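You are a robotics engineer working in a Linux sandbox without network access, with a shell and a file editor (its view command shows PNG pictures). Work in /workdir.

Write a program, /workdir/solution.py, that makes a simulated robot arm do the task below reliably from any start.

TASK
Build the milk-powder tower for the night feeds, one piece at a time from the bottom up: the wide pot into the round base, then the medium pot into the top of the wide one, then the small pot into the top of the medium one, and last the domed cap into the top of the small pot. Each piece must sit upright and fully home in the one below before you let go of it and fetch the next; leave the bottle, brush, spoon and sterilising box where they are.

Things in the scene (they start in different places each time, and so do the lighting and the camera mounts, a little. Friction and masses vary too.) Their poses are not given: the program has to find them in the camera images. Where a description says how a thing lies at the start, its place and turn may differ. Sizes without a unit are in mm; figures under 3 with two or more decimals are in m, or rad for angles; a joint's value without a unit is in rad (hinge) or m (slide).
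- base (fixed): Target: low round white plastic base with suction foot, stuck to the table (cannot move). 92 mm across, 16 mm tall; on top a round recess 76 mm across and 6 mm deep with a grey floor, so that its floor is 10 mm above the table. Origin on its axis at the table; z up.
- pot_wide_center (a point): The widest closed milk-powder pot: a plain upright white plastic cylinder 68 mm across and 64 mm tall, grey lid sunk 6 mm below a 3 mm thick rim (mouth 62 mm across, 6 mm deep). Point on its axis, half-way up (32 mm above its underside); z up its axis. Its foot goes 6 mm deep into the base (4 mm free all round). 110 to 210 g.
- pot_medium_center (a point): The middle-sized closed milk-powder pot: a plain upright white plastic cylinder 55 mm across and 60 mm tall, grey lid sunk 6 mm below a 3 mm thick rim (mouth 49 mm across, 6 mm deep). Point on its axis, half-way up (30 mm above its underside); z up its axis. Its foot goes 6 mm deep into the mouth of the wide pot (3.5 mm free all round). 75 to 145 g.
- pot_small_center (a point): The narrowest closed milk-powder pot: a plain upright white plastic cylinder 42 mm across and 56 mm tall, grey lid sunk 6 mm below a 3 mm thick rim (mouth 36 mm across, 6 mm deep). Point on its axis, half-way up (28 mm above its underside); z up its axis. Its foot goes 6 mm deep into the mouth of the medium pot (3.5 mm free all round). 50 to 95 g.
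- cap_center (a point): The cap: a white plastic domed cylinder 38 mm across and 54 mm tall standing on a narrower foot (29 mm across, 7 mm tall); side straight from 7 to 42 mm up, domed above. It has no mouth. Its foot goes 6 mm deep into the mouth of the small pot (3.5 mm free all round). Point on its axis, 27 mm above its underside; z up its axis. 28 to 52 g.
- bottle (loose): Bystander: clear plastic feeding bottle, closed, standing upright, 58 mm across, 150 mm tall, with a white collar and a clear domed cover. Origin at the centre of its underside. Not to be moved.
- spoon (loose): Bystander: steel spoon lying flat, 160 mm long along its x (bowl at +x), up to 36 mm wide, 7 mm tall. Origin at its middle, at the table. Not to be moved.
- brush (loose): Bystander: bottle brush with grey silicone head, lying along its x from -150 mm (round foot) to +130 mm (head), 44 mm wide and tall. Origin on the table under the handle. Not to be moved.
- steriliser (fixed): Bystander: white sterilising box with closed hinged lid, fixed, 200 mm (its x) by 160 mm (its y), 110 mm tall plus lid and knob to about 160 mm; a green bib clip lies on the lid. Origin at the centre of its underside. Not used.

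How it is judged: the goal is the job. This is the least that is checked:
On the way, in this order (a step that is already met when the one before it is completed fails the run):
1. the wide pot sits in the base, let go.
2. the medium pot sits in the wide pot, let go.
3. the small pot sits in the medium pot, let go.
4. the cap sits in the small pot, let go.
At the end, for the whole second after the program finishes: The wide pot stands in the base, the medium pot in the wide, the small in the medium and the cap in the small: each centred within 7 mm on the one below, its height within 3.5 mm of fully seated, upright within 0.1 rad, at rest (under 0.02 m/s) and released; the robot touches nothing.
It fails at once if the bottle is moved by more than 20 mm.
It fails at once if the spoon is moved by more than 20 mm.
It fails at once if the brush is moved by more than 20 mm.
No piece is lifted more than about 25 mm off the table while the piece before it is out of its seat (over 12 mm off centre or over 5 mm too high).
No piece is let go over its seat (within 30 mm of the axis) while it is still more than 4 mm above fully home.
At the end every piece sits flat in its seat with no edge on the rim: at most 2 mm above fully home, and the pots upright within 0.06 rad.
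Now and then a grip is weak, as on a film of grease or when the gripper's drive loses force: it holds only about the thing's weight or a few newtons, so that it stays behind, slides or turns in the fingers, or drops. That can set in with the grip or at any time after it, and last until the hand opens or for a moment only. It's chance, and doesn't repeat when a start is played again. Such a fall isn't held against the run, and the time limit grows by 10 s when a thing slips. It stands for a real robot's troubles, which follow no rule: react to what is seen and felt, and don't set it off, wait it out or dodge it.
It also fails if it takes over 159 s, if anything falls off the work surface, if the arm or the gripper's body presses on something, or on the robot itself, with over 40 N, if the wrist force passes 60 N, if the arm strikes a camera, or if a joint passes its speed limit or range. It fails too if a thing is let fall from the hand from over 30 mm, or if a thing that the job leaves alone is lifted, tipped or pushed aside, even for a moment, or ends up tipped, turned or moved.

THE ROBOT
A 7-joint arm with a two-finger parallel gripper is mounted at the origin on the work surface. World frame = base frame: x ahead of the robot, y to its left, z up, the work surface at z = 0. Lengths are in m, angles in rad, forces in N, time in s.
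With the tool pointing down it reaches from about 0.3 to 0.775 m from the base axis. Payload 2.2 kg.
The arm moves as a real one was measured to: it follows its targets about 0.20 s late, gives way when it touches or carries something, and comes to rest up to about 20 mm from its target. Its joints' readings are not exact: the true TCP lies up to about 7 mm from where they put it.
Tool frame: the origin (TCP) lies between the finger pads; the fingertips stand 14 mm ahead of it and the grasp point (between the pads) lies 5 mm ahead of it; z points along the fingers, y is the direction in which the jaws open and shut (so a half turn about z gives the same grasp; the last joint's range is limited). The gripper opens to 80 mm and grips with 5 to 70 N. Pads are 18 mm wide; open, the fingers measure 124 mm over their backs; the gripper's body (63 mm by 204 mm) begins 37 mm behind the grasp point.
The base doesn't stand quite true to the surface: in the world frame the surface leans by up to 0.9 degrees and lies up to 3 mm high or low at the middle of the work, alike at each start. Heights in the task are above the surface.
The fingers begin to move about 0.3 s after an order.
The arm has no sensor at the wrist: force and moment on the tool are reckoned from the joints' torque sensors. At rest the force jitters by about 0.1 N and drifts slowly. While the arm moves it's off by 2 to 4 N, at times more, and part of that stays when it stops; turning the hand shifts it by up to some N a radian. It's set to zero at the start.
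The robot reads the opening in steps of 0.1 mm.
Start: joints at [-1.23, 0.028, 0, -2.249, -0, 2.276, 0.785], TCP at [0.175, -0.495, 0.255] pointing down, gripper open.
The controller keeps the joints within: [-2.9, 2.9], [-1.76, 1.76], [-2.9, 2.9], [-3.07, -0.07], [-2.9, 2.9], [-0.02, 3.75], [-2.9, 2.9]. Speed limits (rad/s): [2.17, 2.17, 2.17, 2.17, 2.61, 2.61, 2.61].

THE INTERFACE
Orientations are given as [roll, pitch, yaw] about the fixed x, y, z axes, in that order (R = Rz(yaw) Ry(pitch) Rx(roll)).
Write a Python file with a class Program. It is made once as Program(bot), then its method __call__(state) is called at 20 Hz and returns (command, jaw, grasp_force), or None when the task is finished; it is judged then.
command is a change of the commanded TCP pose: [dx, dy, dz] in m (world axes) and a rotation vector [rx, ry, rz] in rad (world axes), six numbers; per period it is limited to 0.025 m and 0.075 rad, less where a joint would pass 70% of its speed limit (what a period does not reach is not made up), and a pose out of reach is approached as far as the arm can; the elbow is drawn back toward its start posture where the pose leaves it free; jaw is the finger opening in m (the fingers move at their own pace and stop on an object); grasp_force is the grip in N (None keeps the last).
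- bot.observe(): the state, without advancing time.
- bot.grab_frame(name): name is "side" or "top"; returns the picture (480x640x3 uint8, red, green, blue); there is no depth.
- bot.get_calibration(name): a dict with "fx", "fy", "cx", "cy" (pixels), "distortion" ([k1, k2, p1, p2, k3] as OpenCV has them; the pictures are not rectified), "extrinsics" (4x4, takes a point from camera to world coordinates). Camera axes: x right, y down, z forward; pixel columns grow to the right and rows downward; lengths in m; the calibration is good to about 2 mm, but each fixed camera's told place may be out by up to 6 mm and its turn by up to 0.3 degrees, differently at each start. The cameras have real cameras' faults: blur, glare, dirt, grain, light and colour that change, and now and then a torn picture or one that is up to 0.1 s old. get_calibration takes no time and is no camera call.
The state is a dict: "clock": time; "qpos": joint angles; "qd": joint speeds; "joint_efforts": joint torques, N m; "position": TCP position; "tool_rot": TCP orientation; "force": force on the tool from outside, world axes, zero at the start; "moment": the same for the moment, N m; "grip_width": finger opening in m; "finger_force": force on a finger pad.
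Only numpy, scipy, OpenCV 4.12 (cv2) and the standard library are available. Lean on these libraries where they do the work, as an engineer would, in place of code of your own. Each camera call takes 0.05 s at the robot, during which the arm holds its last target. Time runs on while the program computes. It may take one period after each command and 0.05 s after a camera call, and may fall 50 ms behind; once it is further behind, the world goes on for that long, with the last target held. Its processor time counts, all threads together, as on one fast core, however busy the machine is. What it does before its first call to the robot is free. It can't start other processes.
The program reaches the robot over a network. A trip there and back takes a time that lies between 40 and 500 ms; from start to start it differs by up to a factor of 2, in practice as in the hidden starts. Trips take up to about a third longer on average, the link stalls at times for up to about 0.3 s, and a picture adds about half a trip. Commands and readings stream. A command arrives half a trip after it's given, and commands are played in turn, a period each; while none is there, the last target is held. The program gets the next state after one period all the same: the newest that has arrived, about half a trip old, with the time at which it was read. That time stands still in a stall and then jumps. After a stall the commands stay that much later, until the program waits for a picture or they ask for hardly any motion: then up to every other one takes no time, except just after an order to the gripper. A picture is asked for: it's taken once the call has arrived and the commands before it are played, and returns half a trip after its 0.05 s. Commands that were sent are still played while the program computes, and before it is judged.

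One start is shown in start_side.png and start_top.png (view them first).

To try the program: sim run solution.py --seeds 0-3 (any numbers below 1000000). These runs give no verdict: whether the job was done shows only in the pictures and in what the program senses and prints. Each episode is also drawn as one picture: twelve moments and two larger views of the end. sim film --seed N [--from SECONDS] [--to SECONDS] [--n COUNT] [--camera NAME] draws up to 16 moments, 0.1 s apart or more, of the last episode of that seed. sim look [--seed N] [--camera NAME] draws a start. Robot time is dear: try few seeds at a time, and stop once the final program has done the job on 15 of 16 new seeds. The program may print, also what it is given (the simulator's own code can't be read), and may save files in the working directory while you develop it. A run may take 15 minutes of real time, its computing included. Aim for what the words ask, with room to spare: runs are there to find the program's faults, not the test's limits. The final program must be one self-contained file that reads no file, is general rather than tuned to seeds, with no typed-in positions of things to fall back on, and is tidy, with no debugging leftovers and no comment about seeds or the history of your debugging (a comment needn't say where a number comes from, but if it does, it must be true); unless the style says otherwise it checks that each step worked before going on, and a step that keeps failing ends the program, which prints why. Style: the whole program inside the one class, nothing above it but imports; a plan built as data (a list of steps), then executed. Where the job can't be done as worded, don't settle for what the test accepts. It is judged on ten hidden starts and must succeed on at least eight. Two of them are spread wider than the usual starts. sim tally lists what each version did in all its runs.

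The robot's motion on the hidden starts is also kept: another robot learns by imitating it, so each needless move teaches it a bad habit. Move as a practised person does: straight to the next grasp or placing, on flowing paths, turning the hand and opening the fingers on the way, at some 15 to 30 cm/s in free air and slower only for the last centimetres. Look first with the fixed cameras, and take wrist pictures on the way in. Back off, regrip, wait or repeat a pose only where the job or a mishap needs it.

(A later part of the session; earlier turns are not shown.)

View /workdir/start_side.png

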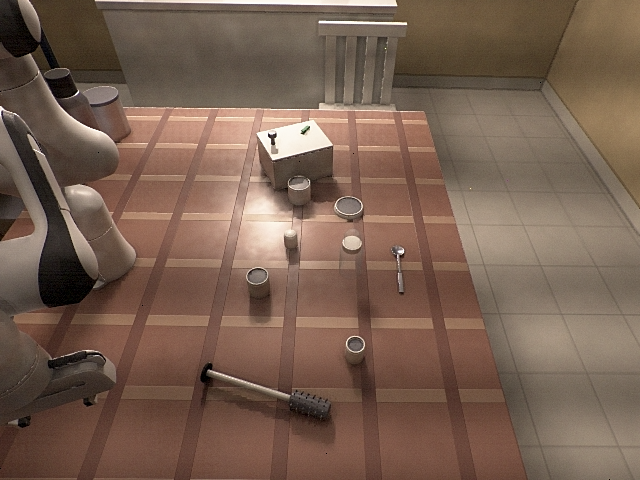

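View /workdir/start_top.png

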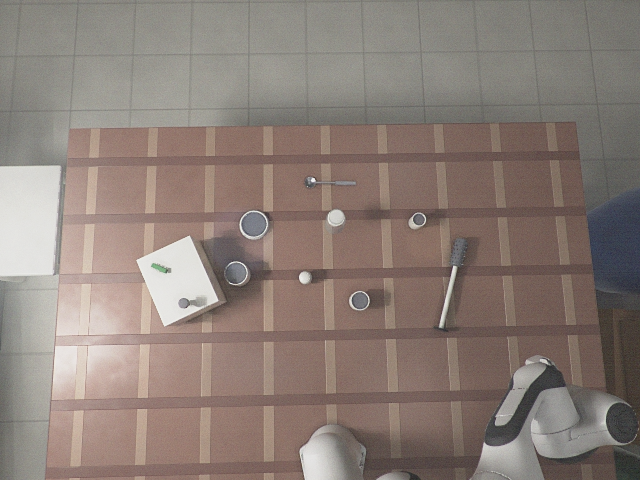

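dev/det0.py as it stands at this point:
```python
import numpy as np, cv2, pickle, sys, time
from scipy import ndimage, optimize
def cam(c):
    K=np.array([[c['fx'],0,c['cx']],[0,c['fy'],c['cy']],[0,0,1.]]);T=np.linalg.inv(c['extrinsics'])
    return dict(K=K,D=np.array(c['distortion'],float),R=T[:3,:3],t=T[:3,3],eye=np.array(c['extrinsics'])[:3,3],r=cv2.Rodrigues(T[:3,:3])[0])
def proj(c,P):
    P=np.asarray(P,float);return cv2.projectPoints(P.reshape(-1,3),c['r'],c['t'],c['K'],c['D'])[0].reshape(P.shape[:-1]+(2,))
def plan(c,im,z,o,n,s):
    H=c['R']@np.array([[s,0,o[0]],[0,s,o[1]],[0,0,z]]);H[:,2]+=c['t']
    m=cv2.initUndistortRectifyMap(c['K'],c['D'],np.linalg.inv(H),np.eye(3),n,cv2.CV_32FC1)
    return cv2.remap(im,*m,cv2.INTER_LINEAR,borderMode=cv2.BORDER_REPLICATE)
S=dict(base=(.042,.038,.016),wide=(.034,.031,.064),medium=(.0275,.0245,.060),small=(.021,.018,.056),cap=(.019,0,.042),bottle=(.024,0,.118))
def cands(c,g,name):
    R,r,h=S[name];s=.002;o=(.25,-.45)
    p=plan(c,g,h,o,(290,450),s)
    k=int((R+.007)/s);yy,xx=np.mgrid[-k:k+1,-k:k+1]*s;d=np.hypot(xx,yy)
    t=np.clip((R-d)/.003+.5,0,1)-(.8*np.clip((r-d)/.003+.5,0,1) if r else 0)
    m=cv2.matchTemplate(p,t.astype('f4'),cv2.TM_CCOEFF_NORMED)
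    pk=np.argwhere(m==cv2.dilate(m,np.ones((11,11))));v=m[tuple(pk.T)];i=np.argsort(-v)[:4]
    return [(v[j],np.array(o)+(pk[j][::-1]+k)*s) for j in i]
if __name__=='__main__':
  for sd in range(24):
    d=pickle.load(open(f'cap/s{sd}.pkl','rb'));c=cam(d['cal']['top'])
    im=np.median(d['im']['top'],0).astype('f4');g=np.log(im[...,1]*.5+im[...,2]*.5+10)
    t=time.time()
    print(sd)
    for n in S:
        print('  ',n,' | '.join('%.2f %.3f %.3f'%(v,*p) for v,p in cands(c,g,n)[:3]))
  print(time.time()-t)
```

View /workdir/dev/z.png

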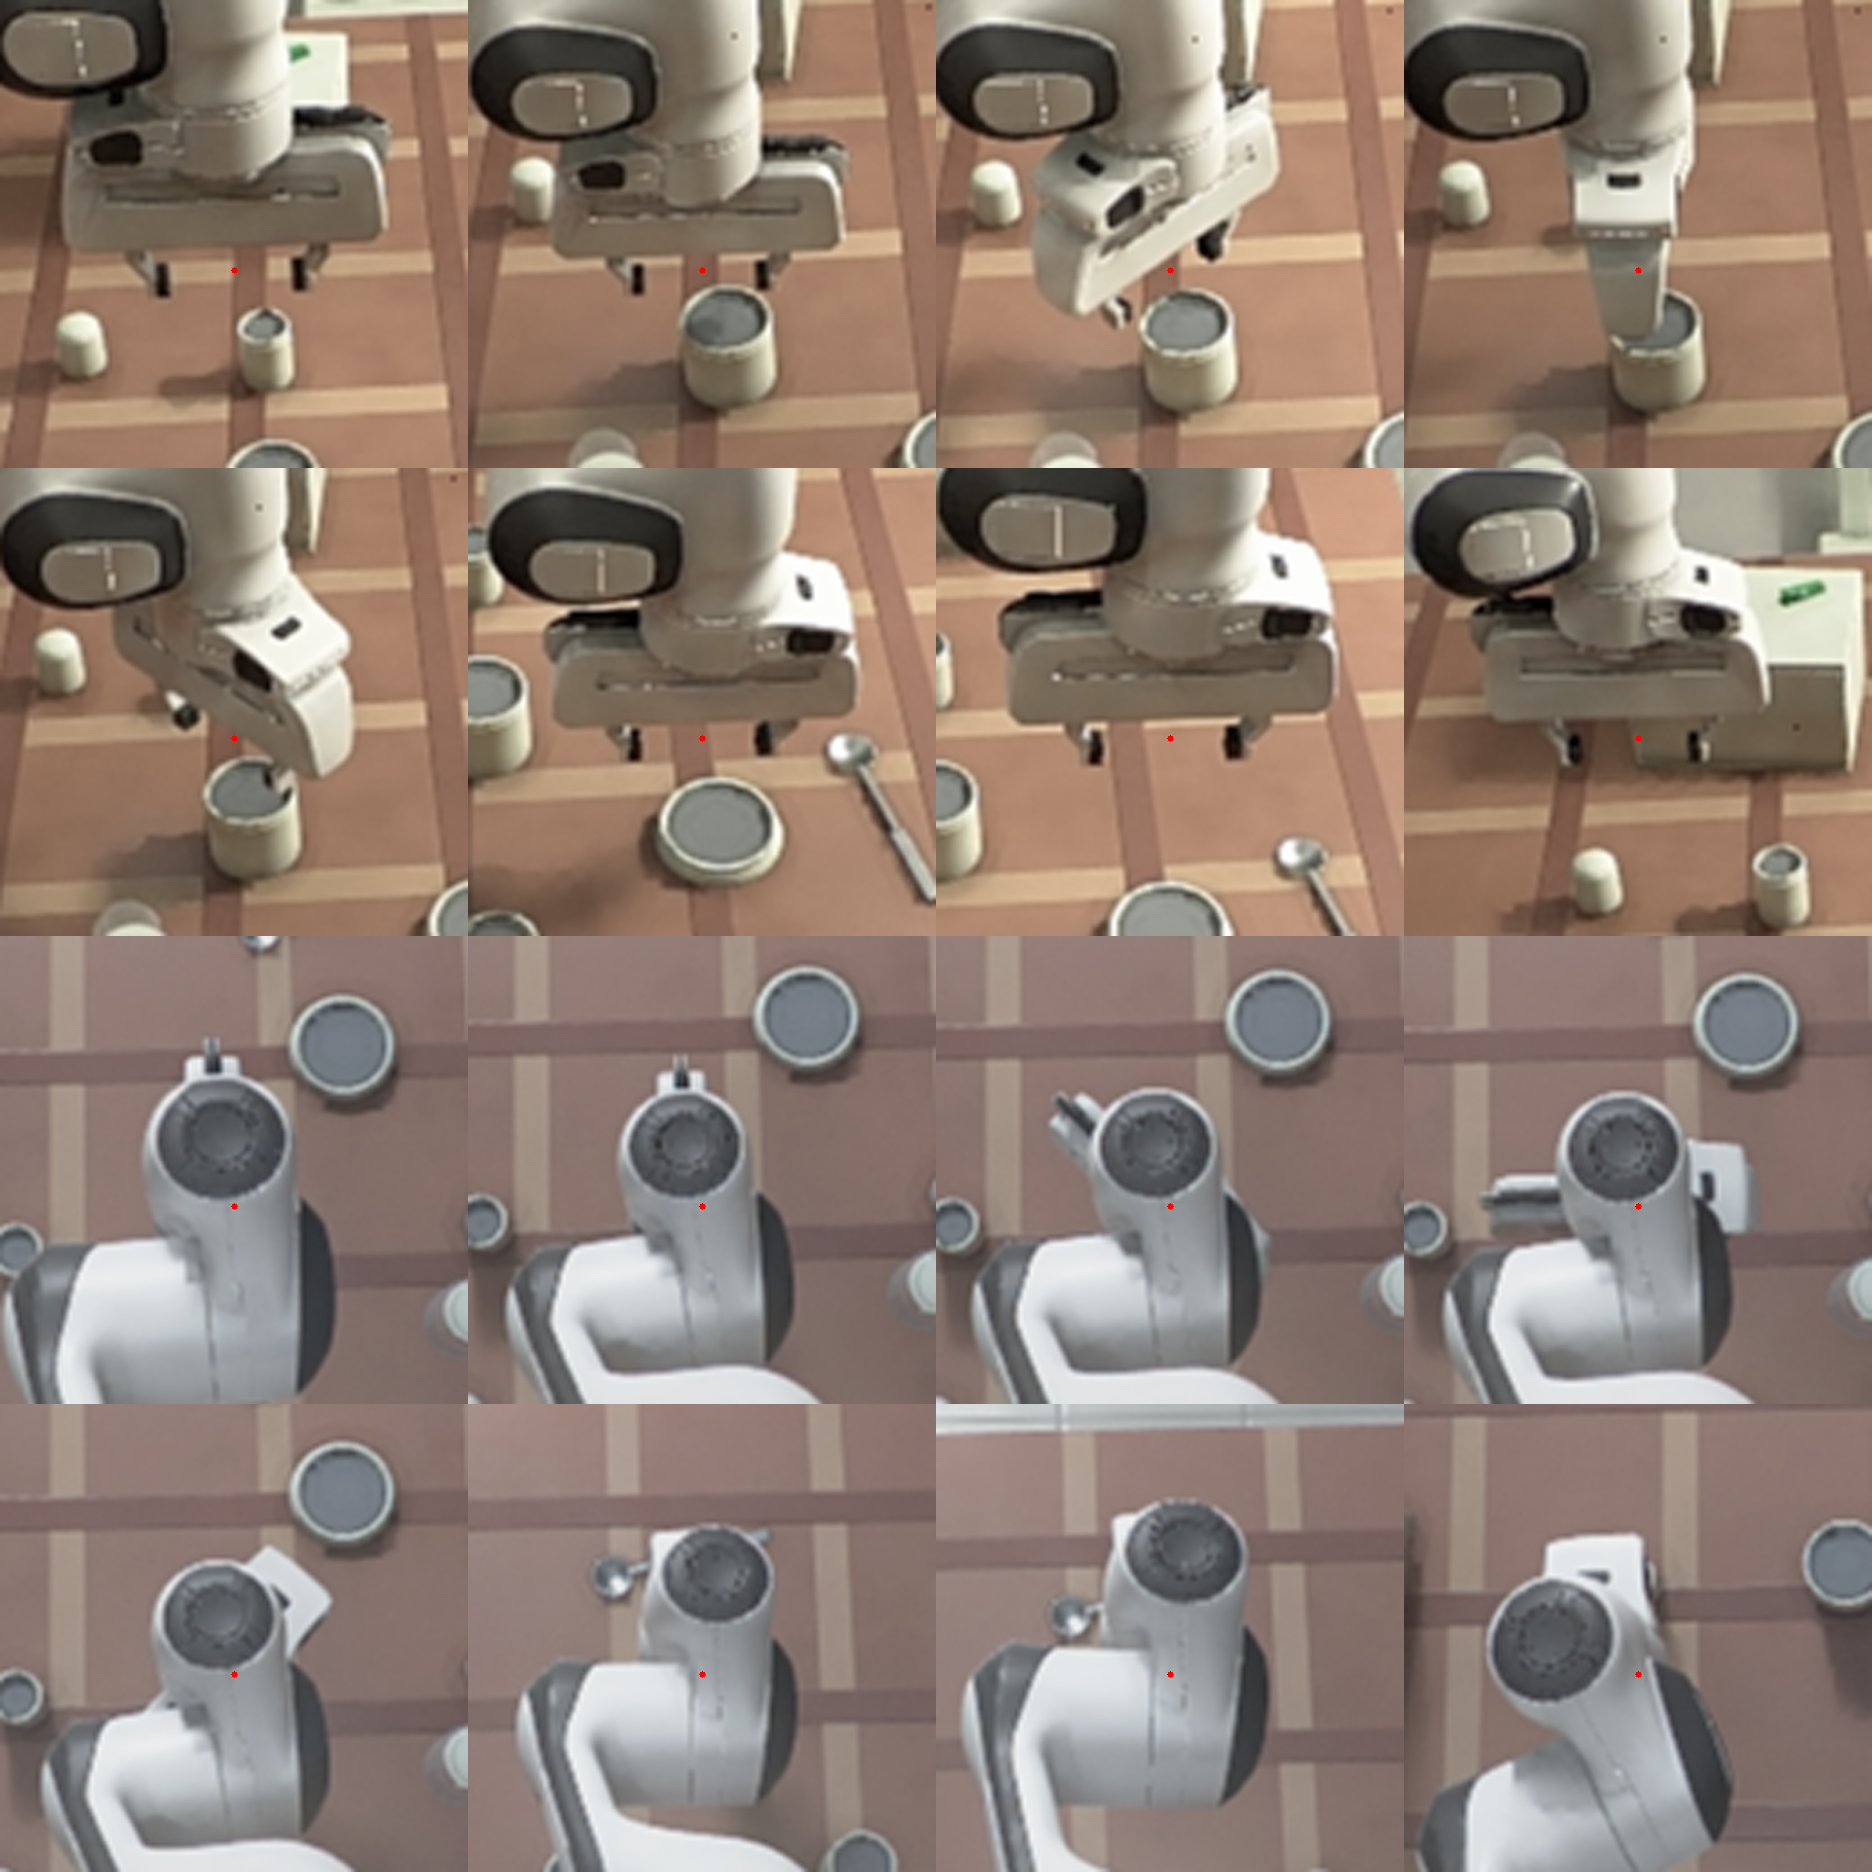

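```bash
cd /workdir/dev; python3 -c "import matplotlib; print(matplotlib.__version__)"; cat > kin.py <<'E'
import numpy as np
from scipy.spatial.transform import Rotation as Ro
DH=[(0,.333,0),(0,0,-1),(0,.316,1),(.0825,0,1),(-.0825,.384,-1),(0,0,1),(.088,0,1)]
def fk(q):
    T=np.eye(4);o=[];z=[]
    for (a,d,s),t in zip(DH,q):
        ca,sa=(1,0) if s==0 else (0,s);c,n=np.cos(t),np.sin(t)
        T=T@np.array([[c,-n,0,a],[n*ca,c*ca,-sa,-sa*d],[n*sa,c*sa,ca,ca*d],[0,0,0,1]]);o.append(T[:3,3]);z.append(T[:3,2])
    p=T[:3,3]+T[:3,2]*.2104
    return p,np.vstack([np.cross(z,p-np.array(o)).T,np.array(z).T])
E
cat > plot.py <<'E'
import numpy as np,cv2
def plot(panels,fn,W=1700,H=150):
    out=[]
    for name,ys in panels:
        im=np.full((H,W,3),255,'u1');ys=[np.asarray(y,float) for y in ys];lo=min(np.nanmin(y) for y in ys);hi=max(np.nanmax(y) for y in ys)+1e-9
        Y=lambda v:(H-5-(v-lo)/(hi-lo)*(H-10))
        cv2.line(im,(0,int(Y(0))),(W,int(Y(0))),(200,200,200))
        for y,c in zip(ys,[(0,0,255),(0,150,0),(255,0,0),(0,0,0),(200,0,200)]):
            cv2.polylines(im,[np.c_[np.linspace(0,W,len(y)),Y(y)].astype('i4')],False,c,1,cv2.LINE_AA)
        cv2.putText(im,'%s [%.3g,%.3g]'%(name,lo,hi),(5,15),0,.5,(0,0,0));im[-1]=0;out.append(im)
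    cv2.imwrite(fn,np.vstack(out))
E
cat > an2.py <<'E'
import pickle,numpy as np
from kin import *;from plot import plot
d=pickle.load(open('probe.pkl','rb'));L=d['log']
print([np.round((fk(l[0]['qpos'])[0]-l[0]['position'])*1e3,2) for l in L[::100]])
E=[];Q=[]
for st,p,y in L:
    J=fk(st['qpos'])[1]
    e=np.r_[p-st['position'],(Ro.from_euler('xyz',[np.pi,0,y])*Ro.from_euler('xyz',st['tool_rot']).inv()).as_rotvec()]
    E.append(np.linalg.pinv(J)@e);Q.append(st['qpos'])
E=np.array(E);Q=np.array(Q)
V=np.gradient(Q,axis=0)*20
plot([('q%d'%(j+1),[np.clip(E[:,j],-.03,.03),np.clip(V[:,j]*.3,-.03,.03)]) for j in range(7)],'z.png')
E
python3 an2.py
```

View /workdir/dev/z.png

```text
[array([-0.01,  0.04, -4.8 ]), array([-0.09,  0.04, -4.8 ]), array([-0.08, -0.04, -4.8 ]), array([-0.08,  0.01, -4.8 ]), array([ 0.04, -0.01, -4.8 ]), array([-0.14, -0.05, -4.8 ])]
Traceback (most recent call last):
  File "<string>", line 1, in <module>
    import matplotlib; print(matplotlib.__version__)
    ^^^^^^^^^^^^^^^^^
ModuleNotFoundError: No module named 'matplotlib'
```

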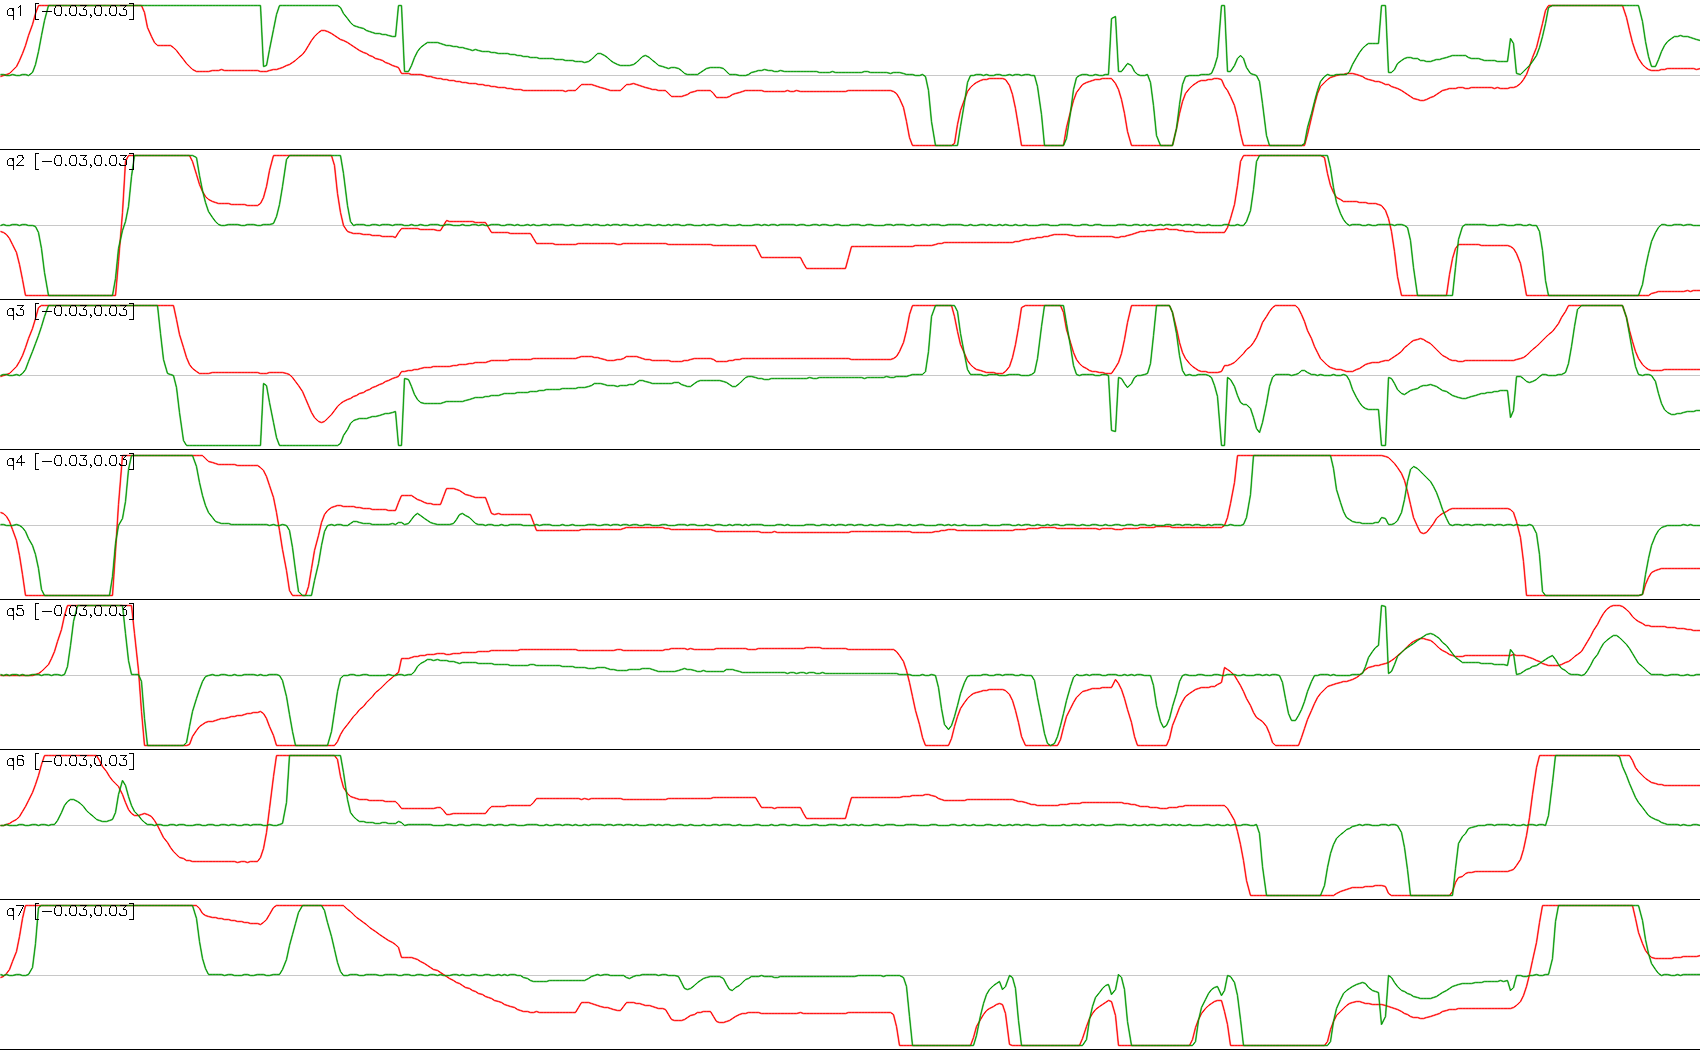

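```bash
cd /workdir/dev; sed -i 's/\.2104/.2056/' kin.py; cat > fit0.py <<'E'
import numpy as np, cv2, pickle
from det0 import *
PROF=dict(base=[(.046,0),(.046,.008),(.042,.016)],wide=[(.034,0),(.034,.064)],medium=[(.0275,0),(.0275,.06)],small=[(.021,0),(.021,.056)],
 cap=[(.0145,0),(.019,.007),(.019,.042),(.0165,.048),(.011,.052),(.001,.054)])
RIM=dict(base=(.040,.016),wide=(.0325,.064),medium=(.026,.06),small=(.0195,.056))
a=np.linspace(0,2*np.pi,48,endpoint=False);C=np.c_[np.cos(a),np.sin(a),0*a]
def resample(uv):
    h=cv2.convexHull(uv.astype('f4'))[:,0].astype(float);h=np.vstack([h,h[:1]])
    s=np.r_[0,np.cumsum(np.linalg.norm(np.diff(h,axis=0),axis=1))];t=np.linspace(0,s[-1],int(s[-1]),endpoint=False)
    p=np.c_[np.interp(t,s,h[:,0]),np.interp(t,s,h[:,1])];d=np.roll(p,-1,0)-np.roll(p,1,0)
    n=np.c_[d[:,1],-d[:,0]];n/=np.linalg.norm(n,axis=1)[:,None]
    return p,n
def model(c,name,P):
    p,n=resample(proj(c,np.vstack([P+C*r+[0,0,z] for r,z in PROF[name]])));k=np.zeros(len(p),bool)
    if name in RIM:
        r,z=RIM[name];p2,n2=resample(proj(c,P+C*r+[0,0,z]))
        keep=np.linalg.norm(p[:,None]-p2,axis=2).min(1)>2
        p=np.vstack([p[keep],p2]);n=np.vstack([n[keep],n2]);k=np.r_[k[keep],np.ones(len(p2),bool)]
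    return p,n,k
def fit(im,p,n,k,reach):
    st=.25;m=int((reach*1.42+2)/st);t=np.arange(-m,m+1)*st
    xy=(p[:,None]+n[:,None]*t[:,None]).astype('f4')
    v=np.log(cv2.remap(im,xy,None,cv2.INTER_CUBIC).astype('f4')+15)
    L=v@np.array([.3,.5,.2]);ch=v[...,0]-v[...,2]
    g=lambda a,o:ndimage.gaussian_filter1d(a,2.,axis=1,order=o)
    r=np.where(k[:,None],np.maximum(-g(L,2)*16,0)*.7,np.hypot(g(L,1),2*g(ch,1))*4)
    r=ndimage.uniform_filter1d(r,3,axis=0)
    r/=r.max(1,keepdims=True)+.08
    s=np.arange(-reach,reach+.01,st);S=np.stack(np.meshgrid(s,s),-1).astype('f4')
    idx=(S.reshape(-1,2)@n.T/st+m).astype('f4')
    sc=cv2.remap(r.astype('f4'),idx,np.broadcast_to(np.arange(len(p),dtype='f4'),idx.shape).copy(),cv2.INTER_LINEAR).mean(1)
    b=sc.argmax();Sf=S.reshape(-1,2);w=np.maximum(sc-.9*sc[b],0)*(np.linalg.norm(Sf-Sf[b],axis=1)<1)
    return w@Sf/w.sum(),sc[b]
def loc(c,im,name,P,reach):
    P=P.copy()
    for rc in (reach,1.5):
        p,n,k=model(c,name,P);sh,q=fit(im,p,n,k,rc)
        M=P+[0,0,.03];J=(proj(c,M+np.eye(3)[:2]*.001)-proj(c,M)).T*1e3
        P[:2]+=np.linalg.solve(J,sh)
    return P,q
if __name__=='__main__':
  np.set_printoptions(precision=1,suppress=True,linewidth=200);D=[];PP=[];NS=[]
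  for sd in range(24):
    d=pickle.load(open(f'cap/s{sd}.pkl','rb'));c=cam(d['cal']['top']);cs=cam(d['cal']['side'])
    im=d['im']['top'][0].astype('f4');g=np.log(im[...,1]*.5+im[...,2]*.5+10);row=[];qs=[];ps=[];ns=[]
    for n in PROF:
        P=np.r_[cands(c,g,n)[0][1],0]
        A=[loc(c,i,n,P,3) for i in d['im']['top']];B=[loc(cs,i,n,A[0][0],8) for i in d['im']['side']]
        row.append((B[0][0]-A[0][0])[:2]*1e3);qs+= [A[0][1],B[0][1]];ps.append(A[0][0][:2])
        ns.append(np.r_[np.std([a[0][:2] for a in A],0),np.std([a[0][:2] for a in B],0)]*1e3)
    row=np.array(row);D.append(row);PP.append(ps);NS.append(ns)
    print(sd,np.median(row,0),(row-np.median(row,0)).ravel(),(np.array(qs)*100).astype(int))
  D=np.array(D);print(np.median(D-np.median(D,1,keepdims=True),0));print(np.round(np.median(NS,0)*10))
  PP=np.array(PP).reshape(-1,2);print(np.linalg.lstsq(np.c_[np.ones(len(PP)),PP-[.55,0]],np.clip(D.reshape(-1,2),-15,15),rcond=None)[0])
E
python3 fit0.py
```

```text
0 [-6.8 -1.4] [ 0.6  0.   0.7 -0.3  0.   0.4 -0.4 -0.6 -0.7  2.5] [78 71 73 71 81 65 81 77 75 74]
1 [  8.2 -12.5] [-1.2  0.4  0.   0.  -0.5  0.1  0.3 -1.1  0.3 -0.2] [75 75 78 74 78 71 71 76 76 74]
2 [1.8 4.5] [-0.9  1.2  0.  -0.7  0.4  0.  -0.2  1.1  1.3 -0.5] [79 57 82 72 80 65 82 65 80 70]
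3 [ 2.1 -0.2] [ 0.5 -0.2  0.   2.8 -0.7  0.   0.5 -0.9 -0.8  2.9] [77 66 80 63 79 75 71 66 76 64]
4 [-1.9 -7. ] [ 1.2  0.1 -0.3  4.2  0.   0.  -0.2 -0.2  1.9 -2.4] [77 65 76 70 86 70 82 69 83 65]
5 [-0.8  3. ] [ 0.  -1.6 -0.2 -0.5  1.2  0.  -2.3  0.5  0.8  1.7] [77 77 74 72 80 67 73 72 81 72]
6 [5.2 6.6] [ 1.  -0.2 -0.4 -0.3  0.1  1.2 -0.5  1.5  0.   0. ] [77 77 82 68 78 70 81 73 75 70]
7 [-3.8  3.9] [-0.2 -0.4  0.   1.2  0.1 -0.8  0.3  0.  -0.3  0.7] [79 73 75 68 81 67 78 77 80 60]
8 [-0.4 -1.2] [ 0.  -2.1  0.8 -1.   0.2  0.  -0.2  0.2 -0.1  1. ] [77 69 83 68 84 67 78 68 83 68]
9 [-11.6   1.1] [ 0.   0.4 -1.1  0.5  2.1 -3.5  1.3  0.  -0.2 -0.8] [75 69 72 66 76 64 75 63 76 67]
10 [-5.3  5.6] [ 0.   0.   1.  -1.5 -0.5  3.1 -1.   1.6  0.6 -1.2] [79 70 82 62 75 72 75 74 82 48]
11 [7.2 3.4] [-0.4  0.   0.  -1.2  0.4 -2.8  0.1  2.8 -0.9  1.6] [70 76 75 65 77 68 68 76 71 82]
12 [-4.1 -0.8] [ 0.  -1.3  1.5 -2.9  0.9  1.2 -1.8  0.  -0.2  1.5] [79 80 79 74 77 72 71 76 76 76]
13 [-11.8  -3.9] [-1.   0.   0.   0.1  0.5 -0.4  0.   0.1 -0.4 -1.8] [80 72 76 65 88 69 76 68 74 76]
14 [ 0.7 -9.3] [-0.1 -1.2  0.3 -1.8  0.2  0.   0.   1.2 -0.8  2. ] [77 75 77 72 81 61 77 59 78 66]
15 [-1.1 -2.2] [-0.8  0.   0.5 -0.9  0.7 -1.1  0.   0.  -0.3  0.3] [79 75 73 68 73 55 74 65 83 79]
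16 [7.4 0.2] [ 0.  -0.2 -0.6  1.9  0.1  0.   0.7 -2.5 -0.5  2.2] [78 75 77 66 75 68 87 62 73 74]
17 [ 4.3 -7.6] [-0.4 -0.8  0.1  0.8  0.3 -0.3  0.   1.9 -0.1  0. ] [76 73 80 67 79 69 79 74 80 70]
18 [-2.   4.1] [ 0.   0.  -0.8  2.9  0.6 -1.7  0.6 -1.  -1.6  3. ] [70 78 80 76 74 69 77 65 85 78]
19 [-4.5 -5.1] [-1.   0.2  0.   1.   0.5 -0.3  0.3 -0.9 -0.1  0. ] [78 61 75 75 86 68 81 62 83 71]
20 [ 1.9 -1.5] [ 0.   0.   1.8 -0.7 -0.1  3.7 -0.2 -0.1  0.   1.5] [78 65 83 62 82 64 75 81 78 71]
21 [-8.9 -9.7] [-0.9  1.   0.   0.1  1.  -4.3  1.1 -1.3 -0.1  0. ] [82 65 79 67 79 67 81 73 78 65]
22 [-2.4  5.8] [ 1.  -0.9  0.4  0.5  0.  -1.1 -0.9  0.  -1.1  2.2] [82 81 79 76 77 71 74 68 81 82]
23 [-5.9 -4.4] [-2.7 -0.3  1.4  2.  -1.  -0.3  0.   2.6  1.5  0. ] [74 78 81 68 89 77 80 73 77 71]
[[ 0.   0. ]
 [ 0.   0.1]
 [ 0.2  0. ]
 [ 0.   0. ]
 [-0.1  0.5]]
[[0. 0. 0. 0.]
 [0. 0. 0. 0.]
 [0. 0. 0. 0.]
 [0. 0. 0. 0.]
 [0. 0. 0. 0.]]
[[-1.4 -0.9]
 [-5.9 10.1]
 [-2.1  2.1]]
```

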